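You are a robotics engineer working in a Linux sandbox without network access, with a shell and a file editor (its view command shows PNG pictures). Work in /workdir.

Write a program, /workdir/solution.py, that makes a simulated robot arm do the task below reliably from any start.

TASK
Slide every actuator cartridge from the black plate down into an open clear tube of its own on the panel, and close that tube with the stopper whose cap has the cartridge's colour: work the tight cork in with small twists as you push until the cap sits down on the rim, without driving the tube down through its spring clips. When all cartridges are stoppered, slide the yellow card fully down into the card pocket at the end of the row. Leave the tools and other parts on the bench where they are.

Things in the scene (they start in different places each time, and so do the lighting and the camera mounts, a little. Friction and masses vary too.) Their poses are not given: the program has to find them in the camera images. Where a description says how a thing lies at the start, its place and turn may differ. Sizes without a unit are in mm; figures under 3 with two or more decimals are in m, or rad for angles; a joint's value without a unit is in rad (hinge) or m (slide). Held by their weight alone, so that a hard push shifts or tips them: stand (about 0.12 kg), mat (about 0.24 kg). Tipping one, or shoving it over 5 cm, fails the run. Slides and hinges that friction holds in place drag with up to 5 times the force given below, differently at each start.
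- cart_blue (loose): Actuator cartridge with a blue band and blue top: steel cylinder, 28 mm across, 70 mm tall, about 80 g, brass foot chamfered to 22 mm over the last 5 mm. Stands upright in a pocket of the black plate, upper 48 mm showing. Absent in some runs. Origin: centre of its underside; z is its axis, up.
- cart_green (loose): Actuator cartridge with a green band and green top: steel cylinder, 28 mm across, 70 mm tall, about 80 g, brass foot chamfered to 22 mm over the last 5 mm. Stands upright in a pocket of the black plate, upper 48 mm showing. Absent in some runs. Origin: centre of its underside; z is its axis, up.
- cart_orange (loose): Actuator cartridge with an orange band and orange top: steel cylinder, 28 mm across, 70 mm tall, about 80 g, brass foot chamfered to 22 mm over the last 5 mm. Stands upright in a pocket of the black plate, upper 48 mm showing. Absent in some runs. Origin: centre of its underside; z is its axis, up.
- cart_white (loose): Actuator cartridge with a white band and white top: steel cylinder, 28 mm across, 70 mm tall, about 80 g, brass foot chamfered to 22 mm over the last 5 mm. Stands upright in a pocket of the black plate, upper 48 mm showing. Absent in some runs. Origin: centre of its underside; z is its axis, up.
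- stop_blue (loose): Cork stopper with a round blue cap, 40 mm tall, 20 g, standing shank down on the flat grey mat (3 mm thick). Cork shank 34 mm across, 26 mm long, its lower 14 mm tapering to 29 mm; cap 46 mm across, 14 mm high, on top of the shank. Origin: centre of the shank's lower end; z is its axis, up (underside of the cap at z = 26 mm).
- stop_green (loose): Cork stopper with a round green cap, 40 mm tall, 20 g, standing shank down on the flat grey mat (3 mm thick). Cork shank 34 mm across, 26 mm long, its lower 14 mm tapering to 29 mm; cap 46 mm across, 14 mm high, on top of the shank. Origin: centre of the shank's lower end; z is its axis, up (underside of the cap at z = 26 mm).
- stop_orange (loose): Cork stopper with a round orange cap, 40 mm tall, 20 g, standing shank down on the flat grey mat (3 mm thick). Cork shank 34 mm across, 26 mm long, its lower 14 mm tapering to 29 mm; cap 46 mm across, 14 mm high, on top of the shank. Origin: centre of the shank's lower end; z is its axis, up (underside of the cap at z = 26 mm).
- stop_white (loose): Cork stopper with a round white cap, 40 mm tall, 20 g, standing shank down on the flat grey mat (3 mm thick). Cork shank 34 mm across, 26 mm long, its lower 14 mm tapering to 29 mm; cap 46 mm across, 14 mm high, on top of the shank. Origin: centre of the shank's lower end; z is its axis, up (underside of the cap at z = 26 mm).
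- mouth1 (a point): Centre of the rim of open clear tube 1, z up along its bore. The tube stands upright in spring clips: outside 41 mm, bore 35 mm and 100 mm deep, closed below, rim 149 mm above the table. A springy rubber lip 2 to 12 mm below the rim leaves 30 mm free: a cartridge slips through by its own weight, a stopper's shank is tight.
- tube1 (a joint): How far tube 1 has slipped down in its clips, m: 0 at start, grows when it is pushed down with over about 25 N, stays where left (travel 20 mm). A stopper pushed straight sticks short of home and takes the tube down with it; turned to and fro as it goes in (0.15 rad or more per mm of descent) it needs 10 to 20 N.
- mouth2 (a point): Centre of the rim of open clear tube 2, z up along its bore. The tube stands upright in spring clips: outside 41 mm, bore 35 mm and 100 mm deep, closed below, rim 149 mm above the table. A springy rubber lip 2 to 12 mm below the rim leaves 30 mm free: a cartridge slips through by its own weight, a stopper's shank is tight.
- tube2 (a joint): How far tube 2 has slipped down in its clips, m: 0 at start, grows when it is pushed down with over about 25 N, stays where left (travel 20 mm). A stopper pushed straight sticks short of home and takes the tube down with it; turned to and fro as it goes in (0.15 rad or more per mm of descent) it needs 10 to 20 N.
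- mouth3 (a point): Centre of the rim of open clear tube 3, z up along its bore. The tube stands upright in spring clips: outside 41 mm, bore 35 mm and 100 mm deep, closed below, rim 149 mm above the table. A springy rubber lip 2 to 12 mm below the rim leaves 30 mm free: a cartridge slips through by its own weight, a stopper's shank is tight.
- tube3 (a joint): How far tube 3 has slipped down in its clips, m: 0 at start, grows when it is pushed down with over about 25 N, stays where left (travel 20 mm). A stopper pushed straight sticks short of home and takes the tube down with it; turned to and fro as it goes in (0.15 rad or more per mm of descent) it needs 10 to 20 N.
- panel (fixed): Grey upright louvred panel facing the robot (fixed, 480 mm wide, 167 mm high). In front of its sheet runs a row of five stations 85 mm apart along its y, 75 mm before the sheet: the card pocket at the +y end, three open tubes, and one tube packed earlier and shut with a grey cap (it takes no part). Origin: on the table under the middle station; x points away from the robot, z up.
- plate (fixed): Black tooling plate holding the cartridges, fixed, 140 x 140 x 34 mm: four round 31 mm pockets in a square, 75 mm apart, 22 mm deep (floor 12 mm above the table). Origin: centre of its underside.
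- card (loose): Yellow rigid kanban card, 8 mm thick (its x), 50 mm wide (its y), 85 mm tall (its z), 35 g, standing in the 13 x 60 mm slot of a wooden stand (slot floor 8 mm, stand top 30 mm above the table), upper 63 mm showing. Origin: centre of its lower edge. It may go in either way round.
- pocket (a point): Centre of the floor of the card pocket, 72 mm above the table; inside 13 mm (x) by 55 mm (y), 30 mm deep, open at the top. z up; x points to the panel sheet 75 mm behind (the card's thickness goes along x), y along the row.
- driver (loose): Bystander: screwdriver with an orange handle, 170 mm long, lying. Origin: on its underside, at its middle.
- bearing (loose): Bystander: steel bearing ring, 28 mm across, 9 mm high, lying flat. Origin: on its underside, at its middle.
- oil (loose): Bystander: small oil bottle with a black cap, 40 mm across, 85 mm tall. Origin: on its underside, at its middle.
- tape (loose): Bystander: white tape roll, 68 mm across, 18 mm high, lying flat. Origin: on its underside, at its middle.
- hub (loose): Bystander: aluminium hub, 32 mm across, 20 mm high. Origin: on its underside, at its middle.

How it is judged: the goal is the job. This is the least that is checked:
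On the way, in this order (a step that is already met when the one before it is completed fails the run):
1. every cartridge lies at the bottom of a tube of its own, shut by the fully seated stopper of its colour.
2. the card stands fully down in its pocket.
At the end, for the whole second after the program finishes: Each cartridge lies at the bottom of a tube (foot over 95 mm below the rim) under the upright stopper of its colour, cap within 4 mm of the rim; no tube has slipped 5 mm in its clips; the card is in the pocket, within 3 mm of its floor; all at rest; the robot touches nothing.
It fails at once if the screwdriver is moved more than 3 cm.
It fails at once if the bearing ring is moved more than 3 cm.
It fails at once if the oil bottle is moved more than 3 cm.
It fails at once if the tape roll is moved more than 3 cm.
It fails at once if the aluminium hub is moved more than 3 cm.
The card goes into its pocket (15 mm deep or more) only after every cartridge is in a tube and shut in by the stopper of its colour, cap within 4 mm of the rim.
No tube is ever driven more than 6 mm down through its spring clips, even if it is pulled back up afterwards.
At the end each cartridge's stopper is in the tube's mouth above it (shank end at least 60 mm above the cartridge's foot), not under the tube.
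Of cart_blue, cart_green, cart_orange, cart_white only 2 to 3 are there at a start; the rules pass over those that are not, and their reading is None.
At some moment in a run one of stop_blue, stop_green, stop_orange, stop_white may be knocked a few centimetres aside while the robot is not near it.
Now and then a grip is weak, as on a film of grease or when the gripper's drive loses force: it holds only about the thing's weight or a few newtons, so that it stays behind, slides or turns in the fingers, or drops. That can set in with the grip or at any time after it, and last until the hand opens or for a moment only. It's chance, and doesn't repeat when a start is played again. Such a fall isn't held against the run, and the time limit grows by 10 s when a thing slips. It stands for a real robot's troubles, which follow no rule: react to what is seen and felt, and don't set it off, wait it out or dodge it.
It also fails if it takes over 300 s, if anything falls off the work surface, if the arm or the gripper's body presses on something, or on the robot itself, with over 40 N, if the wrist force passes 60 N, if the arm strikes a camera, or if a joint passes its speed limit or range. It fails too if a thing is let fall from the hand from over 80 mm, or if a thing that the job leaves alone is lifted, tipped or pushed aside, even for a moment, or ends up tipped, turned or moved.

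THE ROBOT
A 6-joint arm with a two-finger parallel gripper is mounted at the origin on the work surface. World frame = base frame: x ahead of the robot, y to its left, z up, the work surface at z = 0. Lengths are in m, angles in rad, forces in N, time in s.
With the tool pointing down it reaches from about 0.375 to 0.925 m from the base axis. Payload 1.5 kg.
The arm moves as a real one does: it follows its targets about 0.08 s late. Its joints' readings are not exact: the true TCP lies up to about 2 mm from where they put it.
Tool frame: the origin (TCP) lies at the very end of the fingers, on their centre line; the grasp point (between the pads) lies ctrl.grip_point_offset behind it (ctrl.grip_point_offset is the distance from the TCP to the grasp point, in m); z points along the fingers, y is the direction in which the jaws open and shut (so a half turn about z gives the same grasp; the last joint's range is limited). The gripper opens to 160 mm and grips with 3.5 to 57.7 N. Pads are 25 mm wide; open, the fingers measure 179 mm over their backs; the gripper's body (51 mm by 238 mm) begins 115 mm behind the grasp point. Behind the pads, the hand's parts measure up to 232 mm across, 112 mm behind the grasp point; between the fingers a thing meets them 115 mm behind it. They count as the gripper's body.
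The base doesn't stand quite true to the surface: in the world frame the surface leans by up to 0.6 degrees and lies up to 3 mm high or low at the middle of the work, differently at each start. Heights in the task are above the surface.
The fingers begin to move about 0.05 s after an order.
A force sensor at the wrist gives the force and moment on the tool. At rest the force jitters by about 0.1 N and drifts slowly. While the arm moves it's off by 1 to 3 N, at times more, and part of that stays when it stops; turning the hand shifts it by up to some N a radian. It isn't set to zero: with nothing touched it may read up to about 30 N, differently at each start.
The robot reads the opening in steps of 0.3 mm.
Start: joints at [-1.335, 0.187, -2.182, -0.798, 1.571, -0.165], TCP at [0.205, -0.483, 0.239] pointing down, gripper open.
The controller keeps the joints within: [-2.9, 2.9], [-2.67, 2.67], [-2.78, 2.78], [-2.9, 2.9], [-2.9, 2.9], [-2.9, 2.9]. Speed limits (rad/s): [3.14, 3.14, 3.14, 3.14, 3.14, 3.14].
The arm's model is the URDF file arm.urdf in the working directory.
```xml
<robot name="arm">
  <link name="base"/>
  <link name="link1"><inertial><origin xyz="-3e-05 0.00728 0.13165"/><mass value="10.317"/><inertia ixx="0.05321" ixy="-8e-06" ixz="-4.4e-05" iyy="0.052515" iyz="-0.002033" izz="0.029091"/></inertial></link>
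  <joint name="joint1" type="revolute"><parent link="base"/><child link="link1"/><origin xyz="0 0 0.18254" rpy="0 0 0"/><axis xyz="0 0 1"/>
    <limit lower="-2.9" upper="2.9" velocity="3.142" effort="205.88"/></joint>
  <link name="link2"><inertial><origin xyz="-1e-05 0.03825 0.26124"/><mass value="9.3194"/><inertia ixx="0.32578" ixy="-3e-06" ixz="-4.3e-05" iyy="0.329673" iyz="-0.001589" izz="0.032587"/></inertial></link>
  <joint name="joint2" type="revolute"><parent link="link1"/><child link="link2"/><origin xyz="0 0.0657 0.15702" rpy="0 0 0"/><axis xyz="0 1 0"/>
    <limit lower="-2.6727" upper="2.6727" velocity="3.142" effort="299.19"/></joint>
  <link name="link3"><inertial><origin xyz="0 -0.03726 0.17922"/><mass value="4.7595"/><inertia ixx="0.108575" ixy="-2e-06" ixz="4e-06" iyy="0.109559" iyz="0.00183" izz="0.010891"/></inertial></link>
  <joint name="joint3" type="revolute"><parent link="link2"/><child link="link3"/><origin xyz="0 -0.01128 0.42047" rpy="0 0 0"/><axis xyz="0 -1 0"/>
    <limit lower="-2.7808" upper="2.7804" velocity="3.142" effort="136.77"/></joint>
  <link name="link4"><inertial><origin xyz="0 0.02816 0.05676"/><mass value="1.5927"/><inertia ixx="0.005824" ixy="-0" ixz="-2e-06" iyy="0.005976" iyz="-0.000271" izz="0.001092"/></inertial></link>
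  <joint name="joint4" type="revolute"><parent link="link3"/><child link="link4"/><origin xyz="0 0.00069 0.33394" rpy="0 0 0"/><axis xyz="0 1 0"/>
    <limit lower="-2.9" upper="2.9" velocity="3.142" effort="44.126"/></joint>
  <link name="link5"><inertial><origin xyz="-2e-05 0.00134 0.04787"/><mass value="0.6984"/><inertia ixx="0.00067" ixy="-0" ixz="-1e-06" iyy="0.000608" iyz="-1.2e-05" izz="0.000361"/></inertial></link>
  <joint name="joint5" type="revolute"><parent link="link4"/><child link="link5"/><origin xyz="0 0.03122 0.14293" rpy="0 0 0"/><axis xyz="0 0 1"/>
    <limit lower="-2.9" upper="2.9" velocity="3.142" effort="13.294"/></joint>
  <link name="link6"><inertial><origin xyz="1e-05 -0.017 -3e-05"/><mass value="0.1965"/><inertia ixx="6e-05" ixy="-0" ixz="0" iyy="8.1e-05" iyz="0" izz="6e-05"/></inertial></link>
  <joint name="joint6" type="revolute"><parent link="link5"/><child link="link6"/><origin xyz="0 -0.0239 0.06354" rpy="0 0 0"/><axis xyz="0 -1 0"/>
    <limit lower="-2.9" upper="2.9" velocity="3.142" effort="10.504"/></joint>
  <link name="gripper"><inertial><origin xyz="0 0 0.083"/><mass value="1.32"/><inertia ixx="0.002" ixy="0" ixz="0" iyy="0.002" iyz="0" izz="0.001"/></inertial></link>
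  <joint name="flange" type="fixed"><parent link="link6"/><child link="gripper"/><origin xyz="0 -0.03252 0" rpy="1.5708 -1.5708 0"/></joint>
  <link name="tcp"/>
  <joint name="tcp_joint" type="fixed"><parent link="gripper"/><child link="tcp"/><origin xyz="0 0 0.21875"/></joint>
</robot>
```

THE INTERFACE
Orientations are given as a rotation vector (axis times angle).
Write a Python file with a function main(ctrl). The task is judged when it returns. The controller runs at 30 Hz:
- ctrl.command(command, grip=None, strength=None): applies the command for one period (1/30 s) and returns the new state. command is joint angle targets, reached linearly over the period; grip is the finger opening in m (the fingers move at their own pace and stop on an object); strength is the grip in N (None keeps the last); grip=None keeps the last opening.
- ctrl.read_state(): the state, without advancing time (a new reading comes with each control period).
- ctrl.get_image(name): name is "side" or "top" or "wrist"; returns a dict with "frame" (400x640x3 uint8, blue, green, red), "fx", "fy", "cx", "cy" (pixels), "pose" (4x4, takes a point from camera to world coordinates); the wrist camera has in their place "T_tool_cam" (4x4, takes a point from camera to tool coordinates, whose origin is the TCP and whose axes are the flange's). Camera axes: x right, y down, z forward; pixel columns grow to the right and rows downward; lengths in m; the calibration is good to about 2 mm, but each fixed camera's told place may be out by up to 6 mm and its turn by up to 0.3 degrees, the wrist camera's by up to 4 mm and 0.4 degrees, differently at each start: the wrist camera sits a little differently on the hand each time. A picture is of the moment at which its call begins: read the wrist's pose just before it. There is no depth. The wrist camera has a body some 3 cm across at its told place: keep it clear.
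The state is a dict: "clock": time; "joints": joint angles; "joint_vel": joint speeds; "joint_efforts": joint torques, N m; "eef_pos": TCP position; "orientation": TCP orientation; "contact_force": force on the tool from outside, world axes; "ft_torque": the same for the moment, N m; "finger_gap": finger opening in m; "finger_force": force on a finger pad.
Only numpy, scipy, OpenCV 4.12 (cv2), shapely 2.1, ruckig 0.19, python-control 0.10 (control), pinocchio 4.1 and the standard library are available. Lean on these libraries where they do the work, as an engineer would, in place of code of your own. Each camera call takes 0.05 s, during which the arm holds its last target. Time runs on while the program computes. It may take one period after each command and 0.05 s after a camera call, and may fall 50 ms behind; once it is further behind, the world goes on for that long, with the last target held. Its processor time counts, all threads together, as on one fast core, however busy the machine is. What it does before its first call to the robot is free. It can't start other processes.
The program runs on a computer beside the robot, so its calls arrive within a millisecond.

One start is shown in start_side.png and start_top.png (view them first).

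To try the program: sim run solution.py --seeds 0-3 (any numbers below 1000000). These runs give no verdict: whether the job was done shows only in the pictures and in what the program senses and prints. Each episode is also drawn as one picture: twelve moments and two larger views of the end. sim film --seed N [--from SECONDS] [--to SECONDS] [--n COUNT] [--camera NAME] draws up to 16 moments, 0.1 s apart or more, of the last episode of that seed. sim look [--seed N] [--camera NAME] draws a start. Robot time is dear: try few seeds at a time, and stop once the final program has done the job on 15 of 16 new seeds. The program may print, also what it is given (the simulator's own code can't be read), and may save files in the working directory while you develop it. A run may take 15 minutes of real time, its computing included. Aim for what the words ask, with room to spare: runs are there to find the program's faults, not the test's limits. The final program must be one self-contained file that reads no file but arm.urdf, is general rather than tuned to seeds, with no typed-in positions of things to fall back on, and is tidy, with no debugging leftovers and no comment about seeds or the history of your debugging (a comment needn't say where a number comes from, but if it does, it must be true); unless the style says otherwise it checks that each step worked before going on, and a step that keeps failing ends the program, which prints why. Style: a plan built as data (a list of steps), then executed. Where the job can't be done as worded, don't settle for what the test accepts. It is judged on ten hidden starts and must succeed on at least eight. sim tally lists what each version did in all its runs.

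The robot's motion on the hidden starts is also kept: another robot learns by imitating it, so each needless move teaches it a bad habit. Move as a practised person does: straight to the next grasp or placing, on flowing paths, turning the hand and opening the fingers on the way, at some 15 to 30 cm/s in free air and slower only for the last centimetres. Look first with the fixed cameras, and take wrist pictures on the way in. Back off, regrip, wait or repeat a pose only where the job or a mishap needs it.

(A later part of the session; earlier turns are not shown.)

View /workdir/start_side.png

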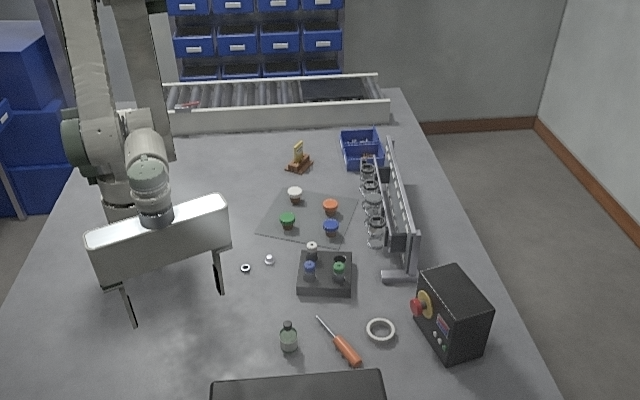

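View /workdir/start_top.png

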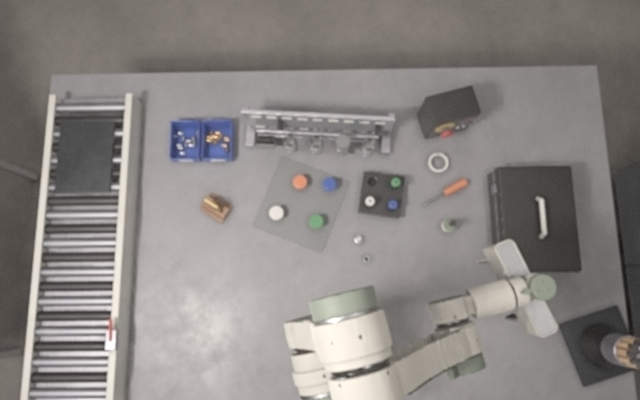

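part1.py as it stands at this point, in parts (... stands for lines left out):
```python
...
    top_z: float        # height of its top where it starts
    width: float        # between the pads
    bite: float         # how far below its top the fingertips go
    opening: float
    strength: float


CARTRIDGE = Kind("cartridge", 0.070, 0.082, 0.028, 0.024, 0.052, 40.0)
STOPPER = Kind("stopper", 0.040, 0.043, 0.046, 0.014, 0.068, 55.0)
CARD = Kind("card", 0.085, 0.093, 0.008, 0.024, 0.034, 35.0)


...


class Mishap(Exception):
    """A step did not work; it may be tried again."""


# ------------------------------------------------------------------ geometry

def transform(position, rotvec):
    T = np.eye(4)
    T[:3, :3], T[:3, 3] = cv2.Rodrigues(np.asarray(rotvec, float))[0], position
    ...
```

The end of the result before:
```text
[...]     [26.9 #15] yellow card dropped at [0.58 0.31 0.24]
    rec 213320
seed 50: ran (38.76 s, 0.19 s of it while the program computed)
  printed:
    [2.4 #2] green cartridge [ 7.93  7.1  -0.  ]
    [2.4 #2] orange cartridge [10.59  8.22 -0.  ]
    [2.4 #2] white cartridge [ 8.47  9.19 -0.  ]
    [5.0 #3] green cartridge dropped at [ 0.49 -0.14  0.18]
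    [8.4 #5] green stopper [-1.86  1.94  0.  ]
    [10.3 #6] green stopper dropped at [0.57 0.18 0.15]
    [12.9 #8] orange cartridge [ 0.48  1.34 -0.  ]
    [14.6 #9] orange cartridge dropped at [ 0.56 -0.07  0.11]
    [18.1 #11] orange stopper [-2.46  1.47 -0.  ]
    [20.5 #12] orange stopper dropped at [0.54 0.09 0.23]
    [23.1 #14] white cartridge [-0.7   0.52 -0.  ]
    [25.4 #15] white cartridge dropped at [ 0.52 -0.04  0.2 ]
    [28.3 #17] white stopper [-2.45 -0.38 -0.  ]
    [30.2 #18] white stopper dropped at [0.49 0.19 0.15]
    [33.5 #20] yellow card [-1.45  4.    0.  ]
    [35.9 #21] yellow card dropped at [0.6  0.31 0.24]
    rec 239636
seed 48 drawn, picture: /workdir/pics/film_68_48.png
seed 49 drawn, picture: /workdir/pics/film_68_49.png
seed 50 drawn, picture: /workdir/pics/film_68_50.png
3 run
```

```bash
cd /workdir && python3 v1.py 219462 4 7 10 13 16 19 22 23; cp m.png m2.png; python3 v1.py 213320 4 7 10 13 16 17; cp m.png m3.png; python3 v1.py 239636 4 7 10 13 16 19 22 23
```

View /workdir/m2.png

View /workdir/m3.png

View /workdir/m.png

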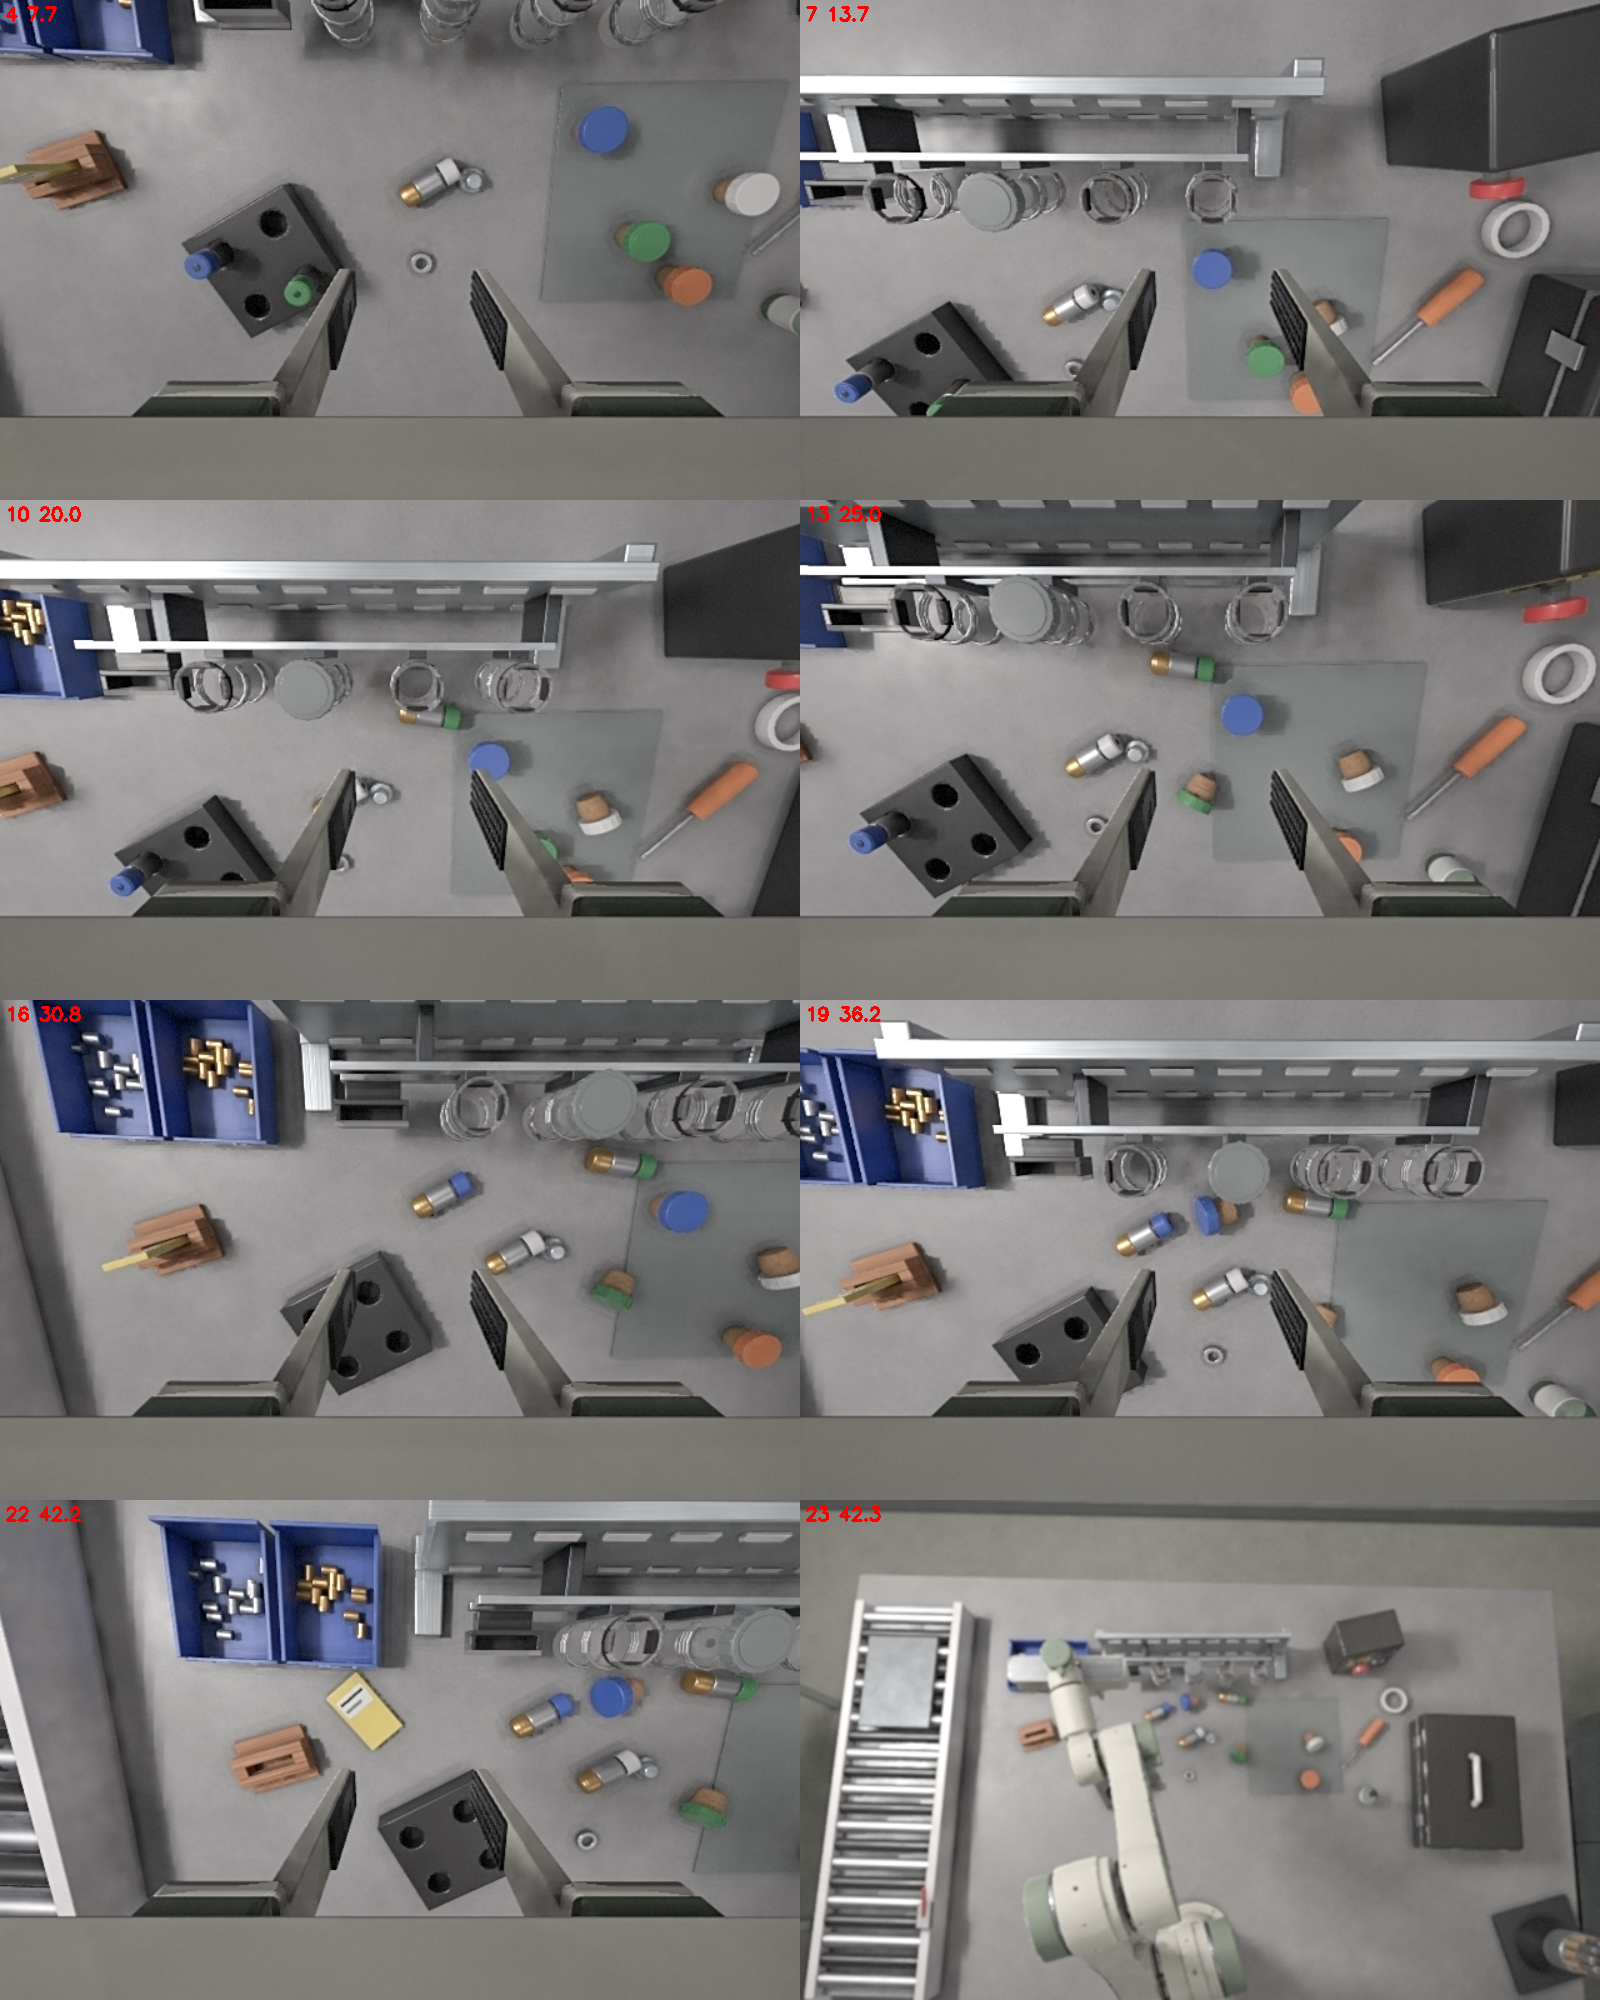

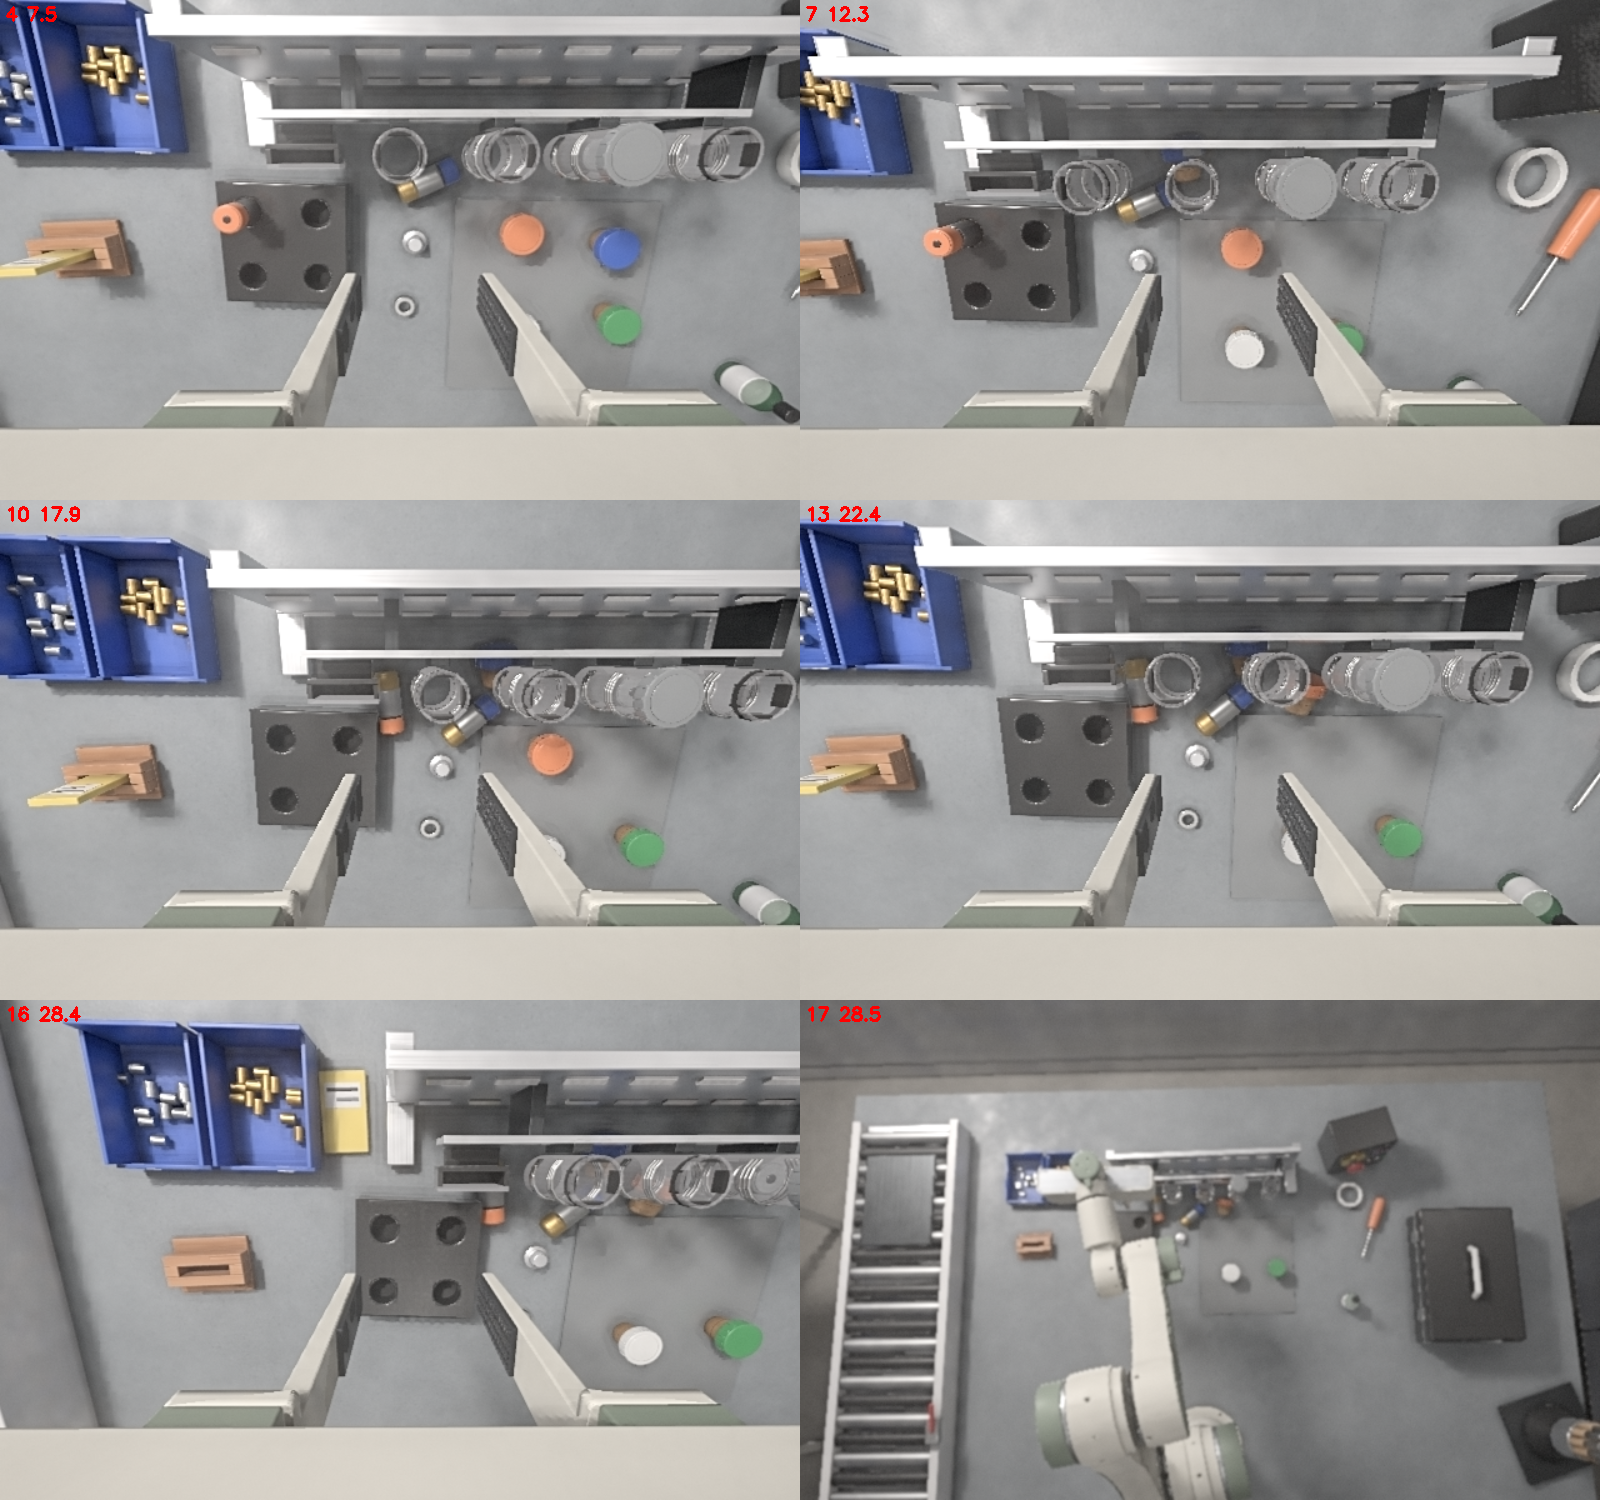

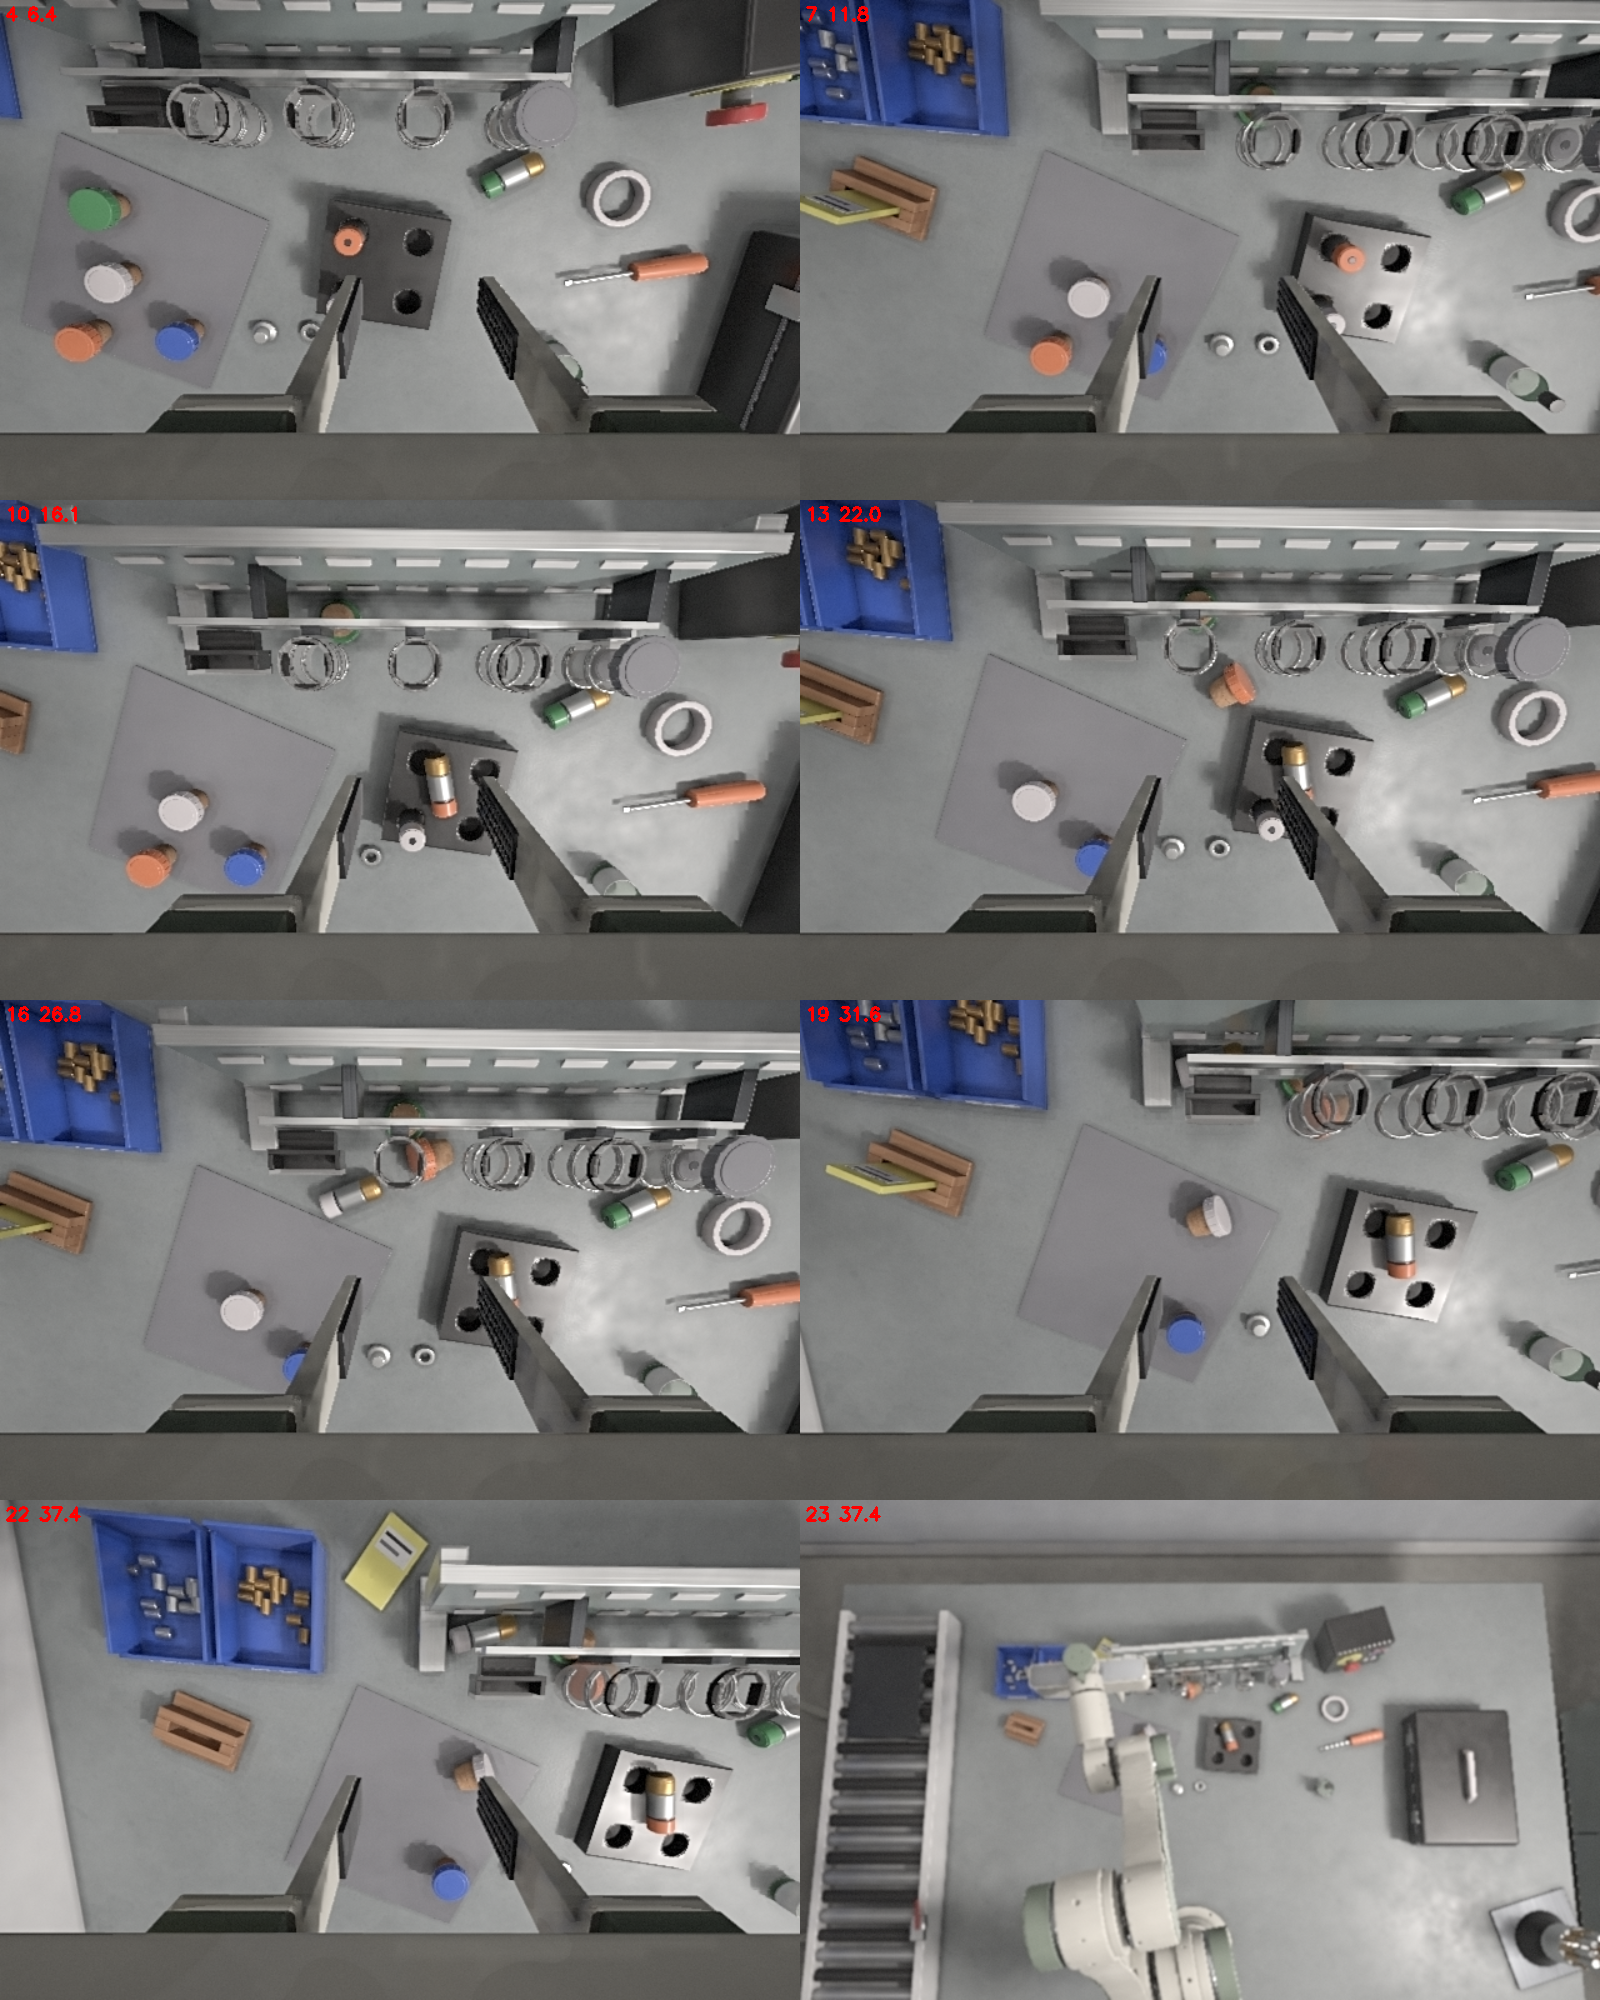

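```bash
cd /workdir && python3 - <<'E'
a=open('part1.py').read(); b=open('part2.py').read()
def rep(s,o,n):
    assert s.count(o)==1,(s.count(o),o); return s.replace(o,n)
a=rep(a,'''    """A step did not work; it may be tried again."""
''','''    """A step did not work; it may be tried again."""


class Slip(Mishap):
    """The held part has left the fingers."""
''')
b=rep(b,'raise Mishap("it slipped out of the fingers")','raise Slip("it slipped out of the fingers")')
b=rep(b,"UP = np.array([0, 0, 1.0, 0, 0])","_, _, UP, _, LEAN = np.eye(5)")
# survey with a reach
b=rep(b,"def survey(self, view, target=None):","def survey(self, view, target=None, wide=False):")
b=rep(b,"pose = locate(view, part, 0.10 if part.kind is STOPPER else 0.025, least)","pose = locate(view, part, part.kind.stray * (2 if wide else 1), least)")
a=rep(a,'''    opening: float
    strength: float
''','''    opening: float
    strength: float
    stray: float        # how far from its last known place it is looked for
''')
a=rep(a,"0.052, 40.0)","0.052, 40.0, 0.025)"); a=rep(a,"0.068, 55.0)","0.068, 55.0, 0.10)"); a=rep(a,"0.034, 35.0)","0.034, 35.0, 0.025)")
i=b.index("    def approach"); j=b.index("    def lower_in")
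b=b[:i]+'''    def travel(self, goal):
        """Queue a path to goal that keeps the hand and its load over the bench's things and the panel."""
        def floor(path, from_start, from_goal):
            zone = self.near_panel(path)
            bench = np.minimum(np.minimum(from_start, from_goal), BENCH_CLUTTER_Z + hang + 0.015)
            panel = np.full(len(path), PANEL_TOP_Z + hang + 0.015)
            for end, slope in ((0, from_start), (-1, from_goal)):
                if zone[end]:
                    panel = np.minimum(panel, slope)
            return np.where(zone, panel, bench)

        hang = self.held.kind.hang if self.held else 0.0
        self.arm.travel(goal, self.exit_z, floor)
        self.exit_z = 0.0

    def approach(self, hover, goal, look, opening=None):
        """Travel to hover and go on towards goal.  look() is called as the hand slows
        and returns a better goal."""
        arm = self.arm
        speed = ENTRY_SPEED if hover[2] - goal[2] < 0.09 else CLIMB_SPEED
        self.travel(hover)
        arrival = arm.end
        arm.add(Stroke(goal - hover, speed), arrival - 0.22)
        arm.run((arm.time + arrival) / 2 - 0.15)
        arm.opening = opening or arm.opening
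        arm.run(arrival - 0.03)
        better = look()
        if np.linalg.norm((better - goal)[:2]) > 0.010 or np.abs(better - goal)[3:].max() > 0.15:
            arm.brake()
            if not self.held and self.near_panel([better[:2]])[0]:
                arm.add(Stroke(UP * max(PANEL_TOP_Z + 0.01 - arm.goal[2], 0), CLIMB_SPEED))
                speed = CLIMB_SPEED
            shift = arm.add(Stroke((better - arm.goal) * (1 - UP), TRAVEL_SPEED), arm.end - 0.15)
            arm.add(Stroke(better - arm.goal, speed), shift.end - 0.25)
        else:
            arm.add(Stroke(better - goal, ENTRY_SPEED))

'''+b[j:]
a=rep(a,'''looked for
''','''looked for

    @property
    def hang(self):
        """How far it reaches below the fingertips."""
        return self.height - self.bite
''')
b=rep(b,'''    def holding_at(''','''    def hover_over(self, part, grasp):
        """The pose above a grasp from which to look, leaning back if the tubes would hide the part."""
        hover = grasp + UP * (self.clear_z(part.top) + HOVER - grasp[2])
        while hover[4] < 0.35:
            eye = hover[:3] + hand_rotation(*hover[3:]) @ self.camera[:3, 3]
            if not self.near_panel([along_sight(part.top, eye, RIM_Z)[:2]], 0.018)[0]:
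                break
            hover += 0.05 * LEAN
        return hover

    def holding_at(''')
i=b.index("        kind = self.held.kind\n        self.approach(goal()"); j=b.index("    def take_hold")
b=b[:i]+'''        kind = self.held.kind
        try:
            self.approach(goal() + UP * (depth + HOVER), goal(), better_goal)
            self.lower_in()
        except Slip:        # right over the mouth it may well have dropped in, as the next check will show
            if np.linalg.norm((self.arm.tool[:3, 3] - self.on_panel(station, mouth_z))[:2]) > 0.01:
                raise
            self.arm.brake()

'''+b[j:]
b=rep(b,"def lower_in(self, limit):","def lower_in(self):"); b=rep(b,"if arm.run_until_touch(limit):","if arm.run_until_touch(5.0):")
b=rep(b,"past_lip = max(depths) > 0.021","past_lip = max(depths) > 0.0225")
b=rep(b,"np.clip((limit - force[2]) / 4, -1, 1)","np.clip((limit - force[2]) / 5, -1, 1)")
b=rep(b,"        arm.ease_off()\n\n    # Skills","        arm.ease_off()\n        return past_lip\n\n    # Skills")
b=rep(b,'''        self.approach(self.choose_grasp(part), self.clear_z(part.top) + HOVER, 0.0, look, kind.opening)
''','''        grasp = self.choose_grasp(part)
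        self.approach(self.hover_over(part, grasp), grasp, look, kind.opening)
''')
b=rep(b,"self.exit_z += kind.height - kind.bite","self.exit_z += kind.hang")
b=rep(b,"part.kind.height - part.kind.bite - 0.006","part.kind.hang - 0.006")
i=b.index("    def twist_into_tube"); j=b.index("    def withdraw")
b=b[:i]+'''    def twist_into_tube(self, part, station):
        arm = self.arm
        self.carry(station, RIM_Z, 0.002, self.panel[3], self.check_grip)
        seat = self.on_panel(station, RIM_Z) + (0, 0, CAP_HEIGHT)
        for _ in range(ATTEMPTS):
            felt_home = arm.held_width and self.work_cork_in(seat)
            arm.add(Stroke(LEAN * -arm.goal[4], ENTRY_SPEED))
            self.let_go(STOPPER.opening)
            arm.run()
            self.exit_z = seat[2] + SHANK_LENGTH
            rise = self.cap_rise(self.wrist_view(), seat, 0.009)
            if rise is None:
                raise Mishap("it is not in the tube's mouth")
            if rise < (0.003 if felt_home else 0.001):
                self.exit_z = seat[2] + 0.004
                self.open_stations.remove(station)
                return
            print(f"The {part} stands {rise * 1000:.0f} mm proud; gripping it afresh.")
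            top = seat + (0, 0, rise)
            arm.add(Stroke(np.r_[top - (0, 0, STOPPER.bite), self.panel[3], 0] - arm.goal, ENTRY_SPEED))
            arm.run()
            arm.zero_force()
            self.take_hold(Part(STOPPER, part.colour, top))
        self.let_go(STOPPER.opening)
        raise Mishap("its cap does not come down to the rim")

    def slide_into_pocket(self, part, station):
        arm, depth = self.arm, POCKET_TOP_Z - POCKET_FLOOR_Z
        self.carry(station, POCKET_TOP_Z, depth - 0.005, self.panel[3] + np.pi / 2,
                   lambda: self.measure_station(self.wrist_view(), station))
        home = self.on_panel(station, POCKET_TOP_Z) + (0, 0, CARD.height - depth)
        if arm.held_width:
            arm.add(Stroke(UP * -0.010, 0.018))
            arm.run_until_touch(3.0)
            print("card", (apply(arm.tool, self.grip) - home) * 1e3, arm.force) #D
            arm.ease_off()
        self.let_go(CARD.opening)
        self.exit_z = home[2] + depth
        pose = locate(self.wrist_view(), Part(CARD, part.colour, home, arm.pose[3]), 0.02)
        print(" card seen", None if pose is None else (pose[:3] - home) * 1e3) #D
        if pose is None or np.linalg.norm(pose[:3] - home) > 0.005:
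            raise Mishap("it is not down in the pocket")

    def put_back(self, part):
        """Stand the held part where it came from, so that it can be gripped afresh."""
        x_axis = self.grasp_tool[:3, 0]
        goal = self.holding_at(part.top + (0, 0, 0.002), np.arctan2(x_axis[1], x_axis[0]))
        hover = goal + UP * (self.clear_z(part.top) - part.top[2] + 2 * HOVER)
        self.exit_z = RIM_Z + CAP_HEIGHT + part.kind.hang
        self.approach(hover, goal, lambda: goal)
        self.arm.zero_force()
        if self.arm.run_until_touch(3.0) and part.kind is not STOPPER:
            self.arm.feel_way_down(goal[2] + 0.005)
        self.arm.ease_off()

    def recover(self, part):
        """After a mishap, free the hand and find the part standing ready for another try."""
        arm = self.arm
        arm.brake()
        if arm.held_width:
            self.put_back(part)
        self.let_go(part.kind.opening)
        self.exit_z = self.clear_z(part.top) + 0.005
        part.moved = True
        if self.survey(self.wrist_view(), part):
            return
        self.exit_z = max(self.exit_z, arm.pose[2] + 0.02)
        self.travel(np.r_[part.top[:2], OVERVIEW_Z, self.panel[3], 0.2])
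        arm.run()
        if not self.survey(self.wrist_view(), part, wide=True):
            raise Mishap(f"the {part} has fallen over or is out of sight")

'''+b[j:]
b=rep(b,"def cap_rise(self, view, top):","def cap_rise(self, view, top, expected=0.0):")
b=rep(b,"pose, _ = view.search(outline, np.r_[top, 0], (X, 0.001, 0.001), (Y, 0.002, 0.001), (Z, 0.021, 0.0015))","pose, _ = view.search(outline, np.r_[top, 0] + expected * Z,\n                              (X, 0.001, 0.001), (Y, 0.002, 0.001), (Z, 0.015, 0.0015))")
b=rep(b,"BODY_BEHIND_TIP = 0.123","OVERVIEW_Z = 0.20\nBODY_BEHIND_TIP = 0.123")
i=b.index("def execute"); j=b.index("def main")
b=b[:i]+'''def execute(job, step):
    for attempt in range(1, ATTEMPTS + 1):
        try:
            job.pick(step.part)
            step.skill(job, step.part, step.station)
        except Mishap as mishap:
            print(f"The {step.part}, attempt {attempt}: {mishap}.")
            job.recover(step.part)
        else:
            job.on_bench.remove(step.part)
            return
    raise Mishap(f"the {step.part} could not be put in place")


'''+b[j:]
open('part1.py','w').write(a); open('part2.py','w').write(b)
E
cat > inj.py <<'E'

# fault injection for testing the recovery
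_close, _lower, _work, _tick = Arm.close_on, Job.lower_in, Job.work_cork_in, Arm.tick
COUNT = defaultdict(int); FAULT = dict(t=None)
def close_on(self, kind):
    _close(self, kind); COUNT[kind.name] += 1; n = COUNT[kind.name]
    if n == 1: FAULT.update(t=self.time + (0.15 if kind is STOPPER else 0.25), w=kind.width, z=None); print("INJECT stay behind", kind.name)
def tick(self):
    if FAULT["t"] and self.time > FAULT["t"] and self.held_width:
        self.opening = FAULT["w"] + 0.004
        if self.time > FAULT["t"] + 0.3:
            FAULT["t"] = None; self.held_width = None; raise Slip("injected")
    _tick(self)
def lower_in(self):
    k = self.held.kind; COUNT["in" + k.name] += 1; n = COUNT["in" + k.name]
    if n == 1: self.arm.wait(0.5); print("INJECT stuck"); raise Mishap("injected")
    if n == 2: FAULT.update(t=self.arm.time + (0.4 if k is STOPPER else 0.6), w=k.width); print("INJECT slip over mouth"); self.arm.wait(1.2)
    _lower(self)
Arm.close_on, Job.lower_in, Arm.tick = close_on, lower_in, tick
E
sh mk.sh; cat part1.py part2.py inj.py rec.py > exp.py; (sim run exp.py --seeds 46-47; sim run trial.py --seeds 42) | cut -c1-150
```

```text
seed 46: ran (44.88 s, 0.12 s of it while the program computed)
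  peaks (forces smoothed over 0.04 s; joint_speed as a share of its limit): {'wrist_N': 24.37, 'joint_speed': 0.7}
  printed:
    [3.6 #2] orange cartridge [-1.29  4.12 -0.  ]
    [4.6 #3]  close [-0.2  -0.06 -0.  ] [-0.  0.]
    [4.8 #3] INJECT stay behind cartridge
    [5.4 #3] The orange cartridge, attempt 1: injected.
    [5.8 #4] orange cartridge [-0.19  0.38 -0.  ]
    [6.4 #5] orange cartridge [-1.09 -0.04 -0.  ]
    [7.3 #6]  close [ 0.98  0.11 -0.  ] [-0.  0.]
    [9.6 #7] station 0.0 [  2.73  -0.58  -1.01 -10.72  -6.33] 0.8 [-0.45 -1.7   1.87] 0.2
    [10.1 #7] INJECT stuck
    [10.1 #7] The orange cartridge, attempt 2: injected.
    [13.8 #8] orange cartridge [-0.17  0.71 -0.  ]
    [14.6 #9] orange cartridge [ 0.06  0.02 -0.  ]
    [15.5 #10]  close [-0.16  0.1  -0.  ] [-0.  0.]
    [17.8 #11] station 0.0 [-0.07  0.17 -0.26  0.32 -7.6 ] 0.79 [-0.38 -2.32  3.06] 0.1
    [17.8 #11] INJECT slip over mouth
    [19.2 #12] station 0.0 [-0.26 -0.17 -0.03 -0.64 -5.91] 0.87 [-0.39 -2.34  3.09] 0.0
    [19.2 #12] pin 0.12
    [21.1 #13] orange stopper [ 0.73 -1.37 -0.  ]
    [21.9 #14]  close [-0.74 -0.38  0.  ] [-0.  0.]
    [22.1 #14] INJECT stay behind stopper
    [22.6 #14] The orange stopper, attempt 1: injected.
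    [23.0 #15] orange stopper [-1.48  1.14 -0.  ]
    [23.6 #16] orange stopper [-0.13 -0.24 -0.  ]
    [24.4 #17]  close [-0.71 -0.31  0.  ] [-0.  0.]
    [26.7 #18]  cap [1.98 0.06 3.5 ] 0.84 -0.7
    [27.2 #18] INJECT stuck
    [27.2 #18] The orange stopper, attempt 2: injected.
    [31.0 #19] orange stopper [ 0.49 -0.77  0.  ]
    [31.7 #20] orange stopper [ 0.7   0.33 -0.  ]
    [32.5 #21]  close [-0.8 -0.4  0. ] [-0.  0.]
    [34.8 #22]  cap [2.06 0.12 3.49] 0.79 -0.9
    [34.8 #22] INJECT slip over mouth
    [36.0 #23]  cap [-0.79 -0.81 21.89] 0.48 23.8
    [36.0 #23] The orange stopper stands 24 mm proud; gripping it afresh.
    [41.1 #23]  depth 8.6 max 25 xy [-2.17 -2.29] (2.7,0,-1,1) (4.8,-3,-1,11) (6.2,-3,-1,18) (7.7,0,-3,18) (8.3,-1,-1,20) (8.6,2,-2,19) (8.6,2,-1,21)
    [41.6 #24]  cap [-0.07  1.57 19.52] 0.44 18.9
    [41.6 #24] The orange stopper, attempt 3: it is not in the tube's mouth.
    [43.6 #26] Stopped: the orange stopper has fallen over or is out of sight.
    rec 218763
seed 47: ran (78.48 s, 0.24 s of it while the program computed)
  peaks (forces smoothed over 0.04 s; joint_speed as a share of its limit): {'wrist_N': 22.33, 'joint_speed': 0.71}
  printed:
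    [3.3 #2] blue cartridge [-4.35 -6.48 -0.  ]
    [3.3 #2] orange cartridge [-7.45 -6.03 -0.  ]
    [3.3 #2] orange stopper [-8.1  -4.74  0.  ]
    [4.2 #3]  close [-0.48 -0.75 -0.  ] [-0.  0.]
    [4.4 #3] INJECT stay behind cartridge
    [5.0 #3] The blue cartridge, attempt 1: injected.
    [5.4 #4] blue cartridge [ 1.73  1.17 -0.  ]
    [6.0 #5] blue cartridge [-2.95 -0.92 -0.  ]
    [7.0 #6]  close [ 0.52 -0.33 -0.  ] [-0.  0.]
    [9.3 #7] station -0.17 [ 4.78 -1.78 -1.14 -0.08 -5.8 ] 0.83 [-1.1  -0.48  1.75] 0.1
    [9.8 #7] INJECT stuck
    [9.8 #7] The blue cartridge, attempt 2: injected.
    [13.6 #8] blue cartridge [ 1.35  0.25 -0.  ]
    [14.3 #9] blue cartridge [ 0.37  0.18 -0.  ]
    [15.3 #10]  close [-0.   -0.09 -0.  ] [-0.  0.]
    [17.7 #11] station -0.17 [ 0.11  0.15 -0.65  0.08 -4.74] 0.78 [-1.3  -0.87  2.04] 0.4
    [17.7 #11] INJECT slip over mouth
    [19.2 #12] station -0.17 [-0.67  0.04 -0.29 -0.65 -2.36] 0.8 [-1.37 -1.07  2.12] 0.2
    [19.2 #12] pin 0.113
    [21.0 #13] blue stopper [ 1.62 -0.35 -0.  ]
    [21.8 #14]  close [-0.89 -0.07 -0.  ] [-0.  0.]
    [22.0 #14] INJECT stay behind stopper
    [22.5 #14] The blue stopper, attempt 1: injected.
    [22.9 #15] blue stopper [-1.36  1.25 -0.  ]
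    [23.5 #16] blue stopper [ 0.17 -0.49 -0.  ]
    [24.2 #17]  close [-0.55  0.24 -0.  ] [-0.  0.]
    [26.6 #18]  cap [ 0.68 -0.03  1.34] 0.89 -0.1
    [27.1 #18] INJECT stuck
    [27.1 #18] The blue stopper, attempt 2: injected.
    [30.7 #19] blue stopper [ 0.04 -0.39 -0.  ]
    [31.4 #20] blue stopper [ 0.5   0.45 -0.  ]
    [32.2 #21]  close [-0.37 -0.53 -0.  ] [-0.  0.]
    [34.5 #22]  cap [ 0.73 -0.01  1.56] 0.92 -0.0
    [34.5 #22] INJECT slip over mouth
    [35.7 #23]  cap [-0.74  0.68 14.91] 0.75 16.5
    [35.7 #23] The blue stopper stands 17 mm proud; gripping it afresh.
    [39.9 #23]  depth 27.8 max 22 xy [-0.25 -0.01] (10.4,-1,2,4) (13.5,0,0,8) (16.7,-1,0,13) (20.7,3,0,10) (26.5,4,-1,6)
    [40.4 #24]  cap [-0.89  0.46 -2.91] 0.77 -1.1
    [42.3 #25] orange cartridge [ 0.93  0.65 -0.  ]
    [43.3 #26]  close [-0.64 -0.06  0.  ] [-0.  0.]
    [45.5 #27] station 0.0 [-1.2   0.24  0.14 -1.04 -4.52] 0.78 [-1.73 -0.66  0.43] -0.1
    [47.0 #28] station 0.0 [-0.64 -0.14 -0.61  0.1   0.99] 0.8 [-1.9  -1.01 -0.48] 0.4
    [47.0 #28] pin 0.12
    [48.9 #29] orange stopper [ 2.84 -0.28 -0.  ]
    [49.7 #30]  close [-0.53 -0.04  0.  ] [-0.  0.]
    [52.0 #31]  cap [0.49 0.3  1.1 ] 0.78 0.0
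    [57.2 #31]  depth 28.2 max 21 xy [-0.07  0.05] (2.6,0,0,0) (8.5,1,0,1) (12.4,-1,0,6) (15.4,-1,1,11) (18.3,-2,1,17) (23.7,0,-1,10) (28.2,-5,2,19)
    [57.6 #32]  cap [-0.66 -0.07 -2.38] 0.88 -1.0
    [60.1 #33] yellow card [-0.36 -1.3  -0.  ]
    [61.0 #34]  close [-0.31 -0.42 -0.  ] [1.5 0. ]
    [61.2 #34] INJECT stay behind card
    [61.8 #34] The yellow card, attempt 1: injected.
    [62.2 #35] yellow card [-0.59 -2.58 -0.  ]
    [62.9 #36] yellow card [-0.4 -0.6 -0. ]
    [63.8 #37]  close [-0.43 -0.74 -0.  ] [1.5 0. ]
    [66.3 #38] station 0.17 [-1.45 -0.65 -0.   -6.26  0.  ] 0.73 [-1.9  -0.96 -0.54] 0.0
    [66.8 #38] INJECT stuck
    [66.8 #38] The yellow card, attempt 2: injected.
    [70.7 #39] yellow card [ 0.29  1.46 -0.  ]
    [71.5 #40] yellow card [-0.18  0.15 -0.  ]
    [72.4 #41]  close [ 0.13 -0.37 -0.  ] [1.51 0.  ]
    [74.9 #42] station 0.17 [-0.21  0.62 -0.   -4.38  0.  ] 0.62 [-1.9  -0.96 -0.54] -0.0
    [74.9 #42] INJECT slip over mouth
    [76.3 #43]  card seen [ 1.12 -1.45  0.  ]
    [77.1 #43] Done: every cartridge is stoppered and the card is in its pocket.
    weak: gap 28 at 8.1-8.2 to 5 N
    weak: gap 8 at 64.4-70.4 to 5 N
    rec 236368
seed 46 drawn, picture: /workdir/pics/film_70_46.png
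seed 47 drawn, picture: /workdir/pics/film_70_47.png
2 run
seed 42: ran (44.25 s, 0.12 s of it while the program computed)
  peaks (forces smoothed over 0.04 s; joint_speed as a share of its limit): {'wrist_N': 19.98, 'joint_speed': 0.73}
  printed:
    [1.6 #2] orange cartridge [-3.13  4.76  0.  ]
    [2.5 #3]  close [-0.5  -0.08  0.  ] [-0.  0.]
    [5.0 #4] station -0.085 [ 2.72  1.6   2.09 -2.26  2.08] 0.75 [ 2.02  0.86 -1.18] -0.2
    [6.5 #5] station -0.085 [-0.26 -0.   -0.33  0.26  4.88] 0.8 [ 1.86  0.78 -1.16] 0.2
    [6.5 #5] pin 0.11
    [8.5 #6] orange stopper [-2.51 -0.81 -0.  ]
    [9.3 #7]  close None [-0.  0.]
    [11.4 #8]  cap [ 0.46 -0.22  0.59] 0.92 -0.3
    [16.8 #8]  depth 27.9 max 19 xy [-0.12 -0.34] (2.5,0,0,1) (8.6,1,-1,1) (12.1,-2,-1,6) (14.8,-1,0,12) (17.9,-2,2,18) (22.5,5,-1,9) (27.5,3,-1,10)
    [17.2 #9]  cap [-0.15 -0.61 -2.39] 0.9 -2.2
    [19.2 #10] green cartridge [-1.1   0.12  0.  ]
    [20.2 #11]  close [-0.48 -0.05  0.  ] [-0.  0.]
    [22.9 #12] station 0.085 [-1.47 -0.05  0.76 -0.58  6.51] 0.79 [ 2.19 -0.09  0.6 ] -0.2
    [24.4 #13] station 0.085 [-0.22 -0.19  0.41  1.44  0.41] 0.81 [ 2.29 -0.2   1.37] -0.2
    [24.4 #13] pin 0.12
    [26.2 #14] green stopper [-2.77  1.54 -0.  ]
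    [27.0 #15]  close [-0.45 -0.1   0.  ] [-0.  0.]
    [29.0 #16]  cap [ 0.22 -0.33  0.2 ] 0.79 -0.2
    [34.2 #16]  depth 27.2 max 21 xy [-0.01 -0.22] (2.6,0,0,1) (8.3,1,0,0) (12,-2,-1,7) (14.8,1,-1,11) (17.5,-2,0,20) (22.8,1,0,12) (27.2,1,2,13)
    [34.7 #17]  cap [-0.28 -0.43 -1.85] 0.88 -1.2
    [36.5 #18] yellow card [-1.31 -1.43 -0.  ]
    [37.5 #19]  close [-0.51 -0.71 -0.  ] [0.94 0.  ]
    [39.9 #20] station 0.17 [-0.48  0.03  0.   -2.43  0.  ] 0.61 [ 2.27 -0.06  1.36] 0.0
    [41.6 #20] card [-0.18  0.34 -4.87] [ 0.58 -0.16  1.66]
    [42.1 #21]  card seen [-0.31 -0.06 -0.  ]
    [42.9 #21] Done: every cartridge is stoppered and the card is in its pocket.
    weak: gap 28 at 4.5-6.2 to 20 N
    weak: gap 8 at 38.1-41.8 to 17 N
    rec 210320
seed 42 drawn, picture: /workdir/pics/film_71_42.png
1 run
```

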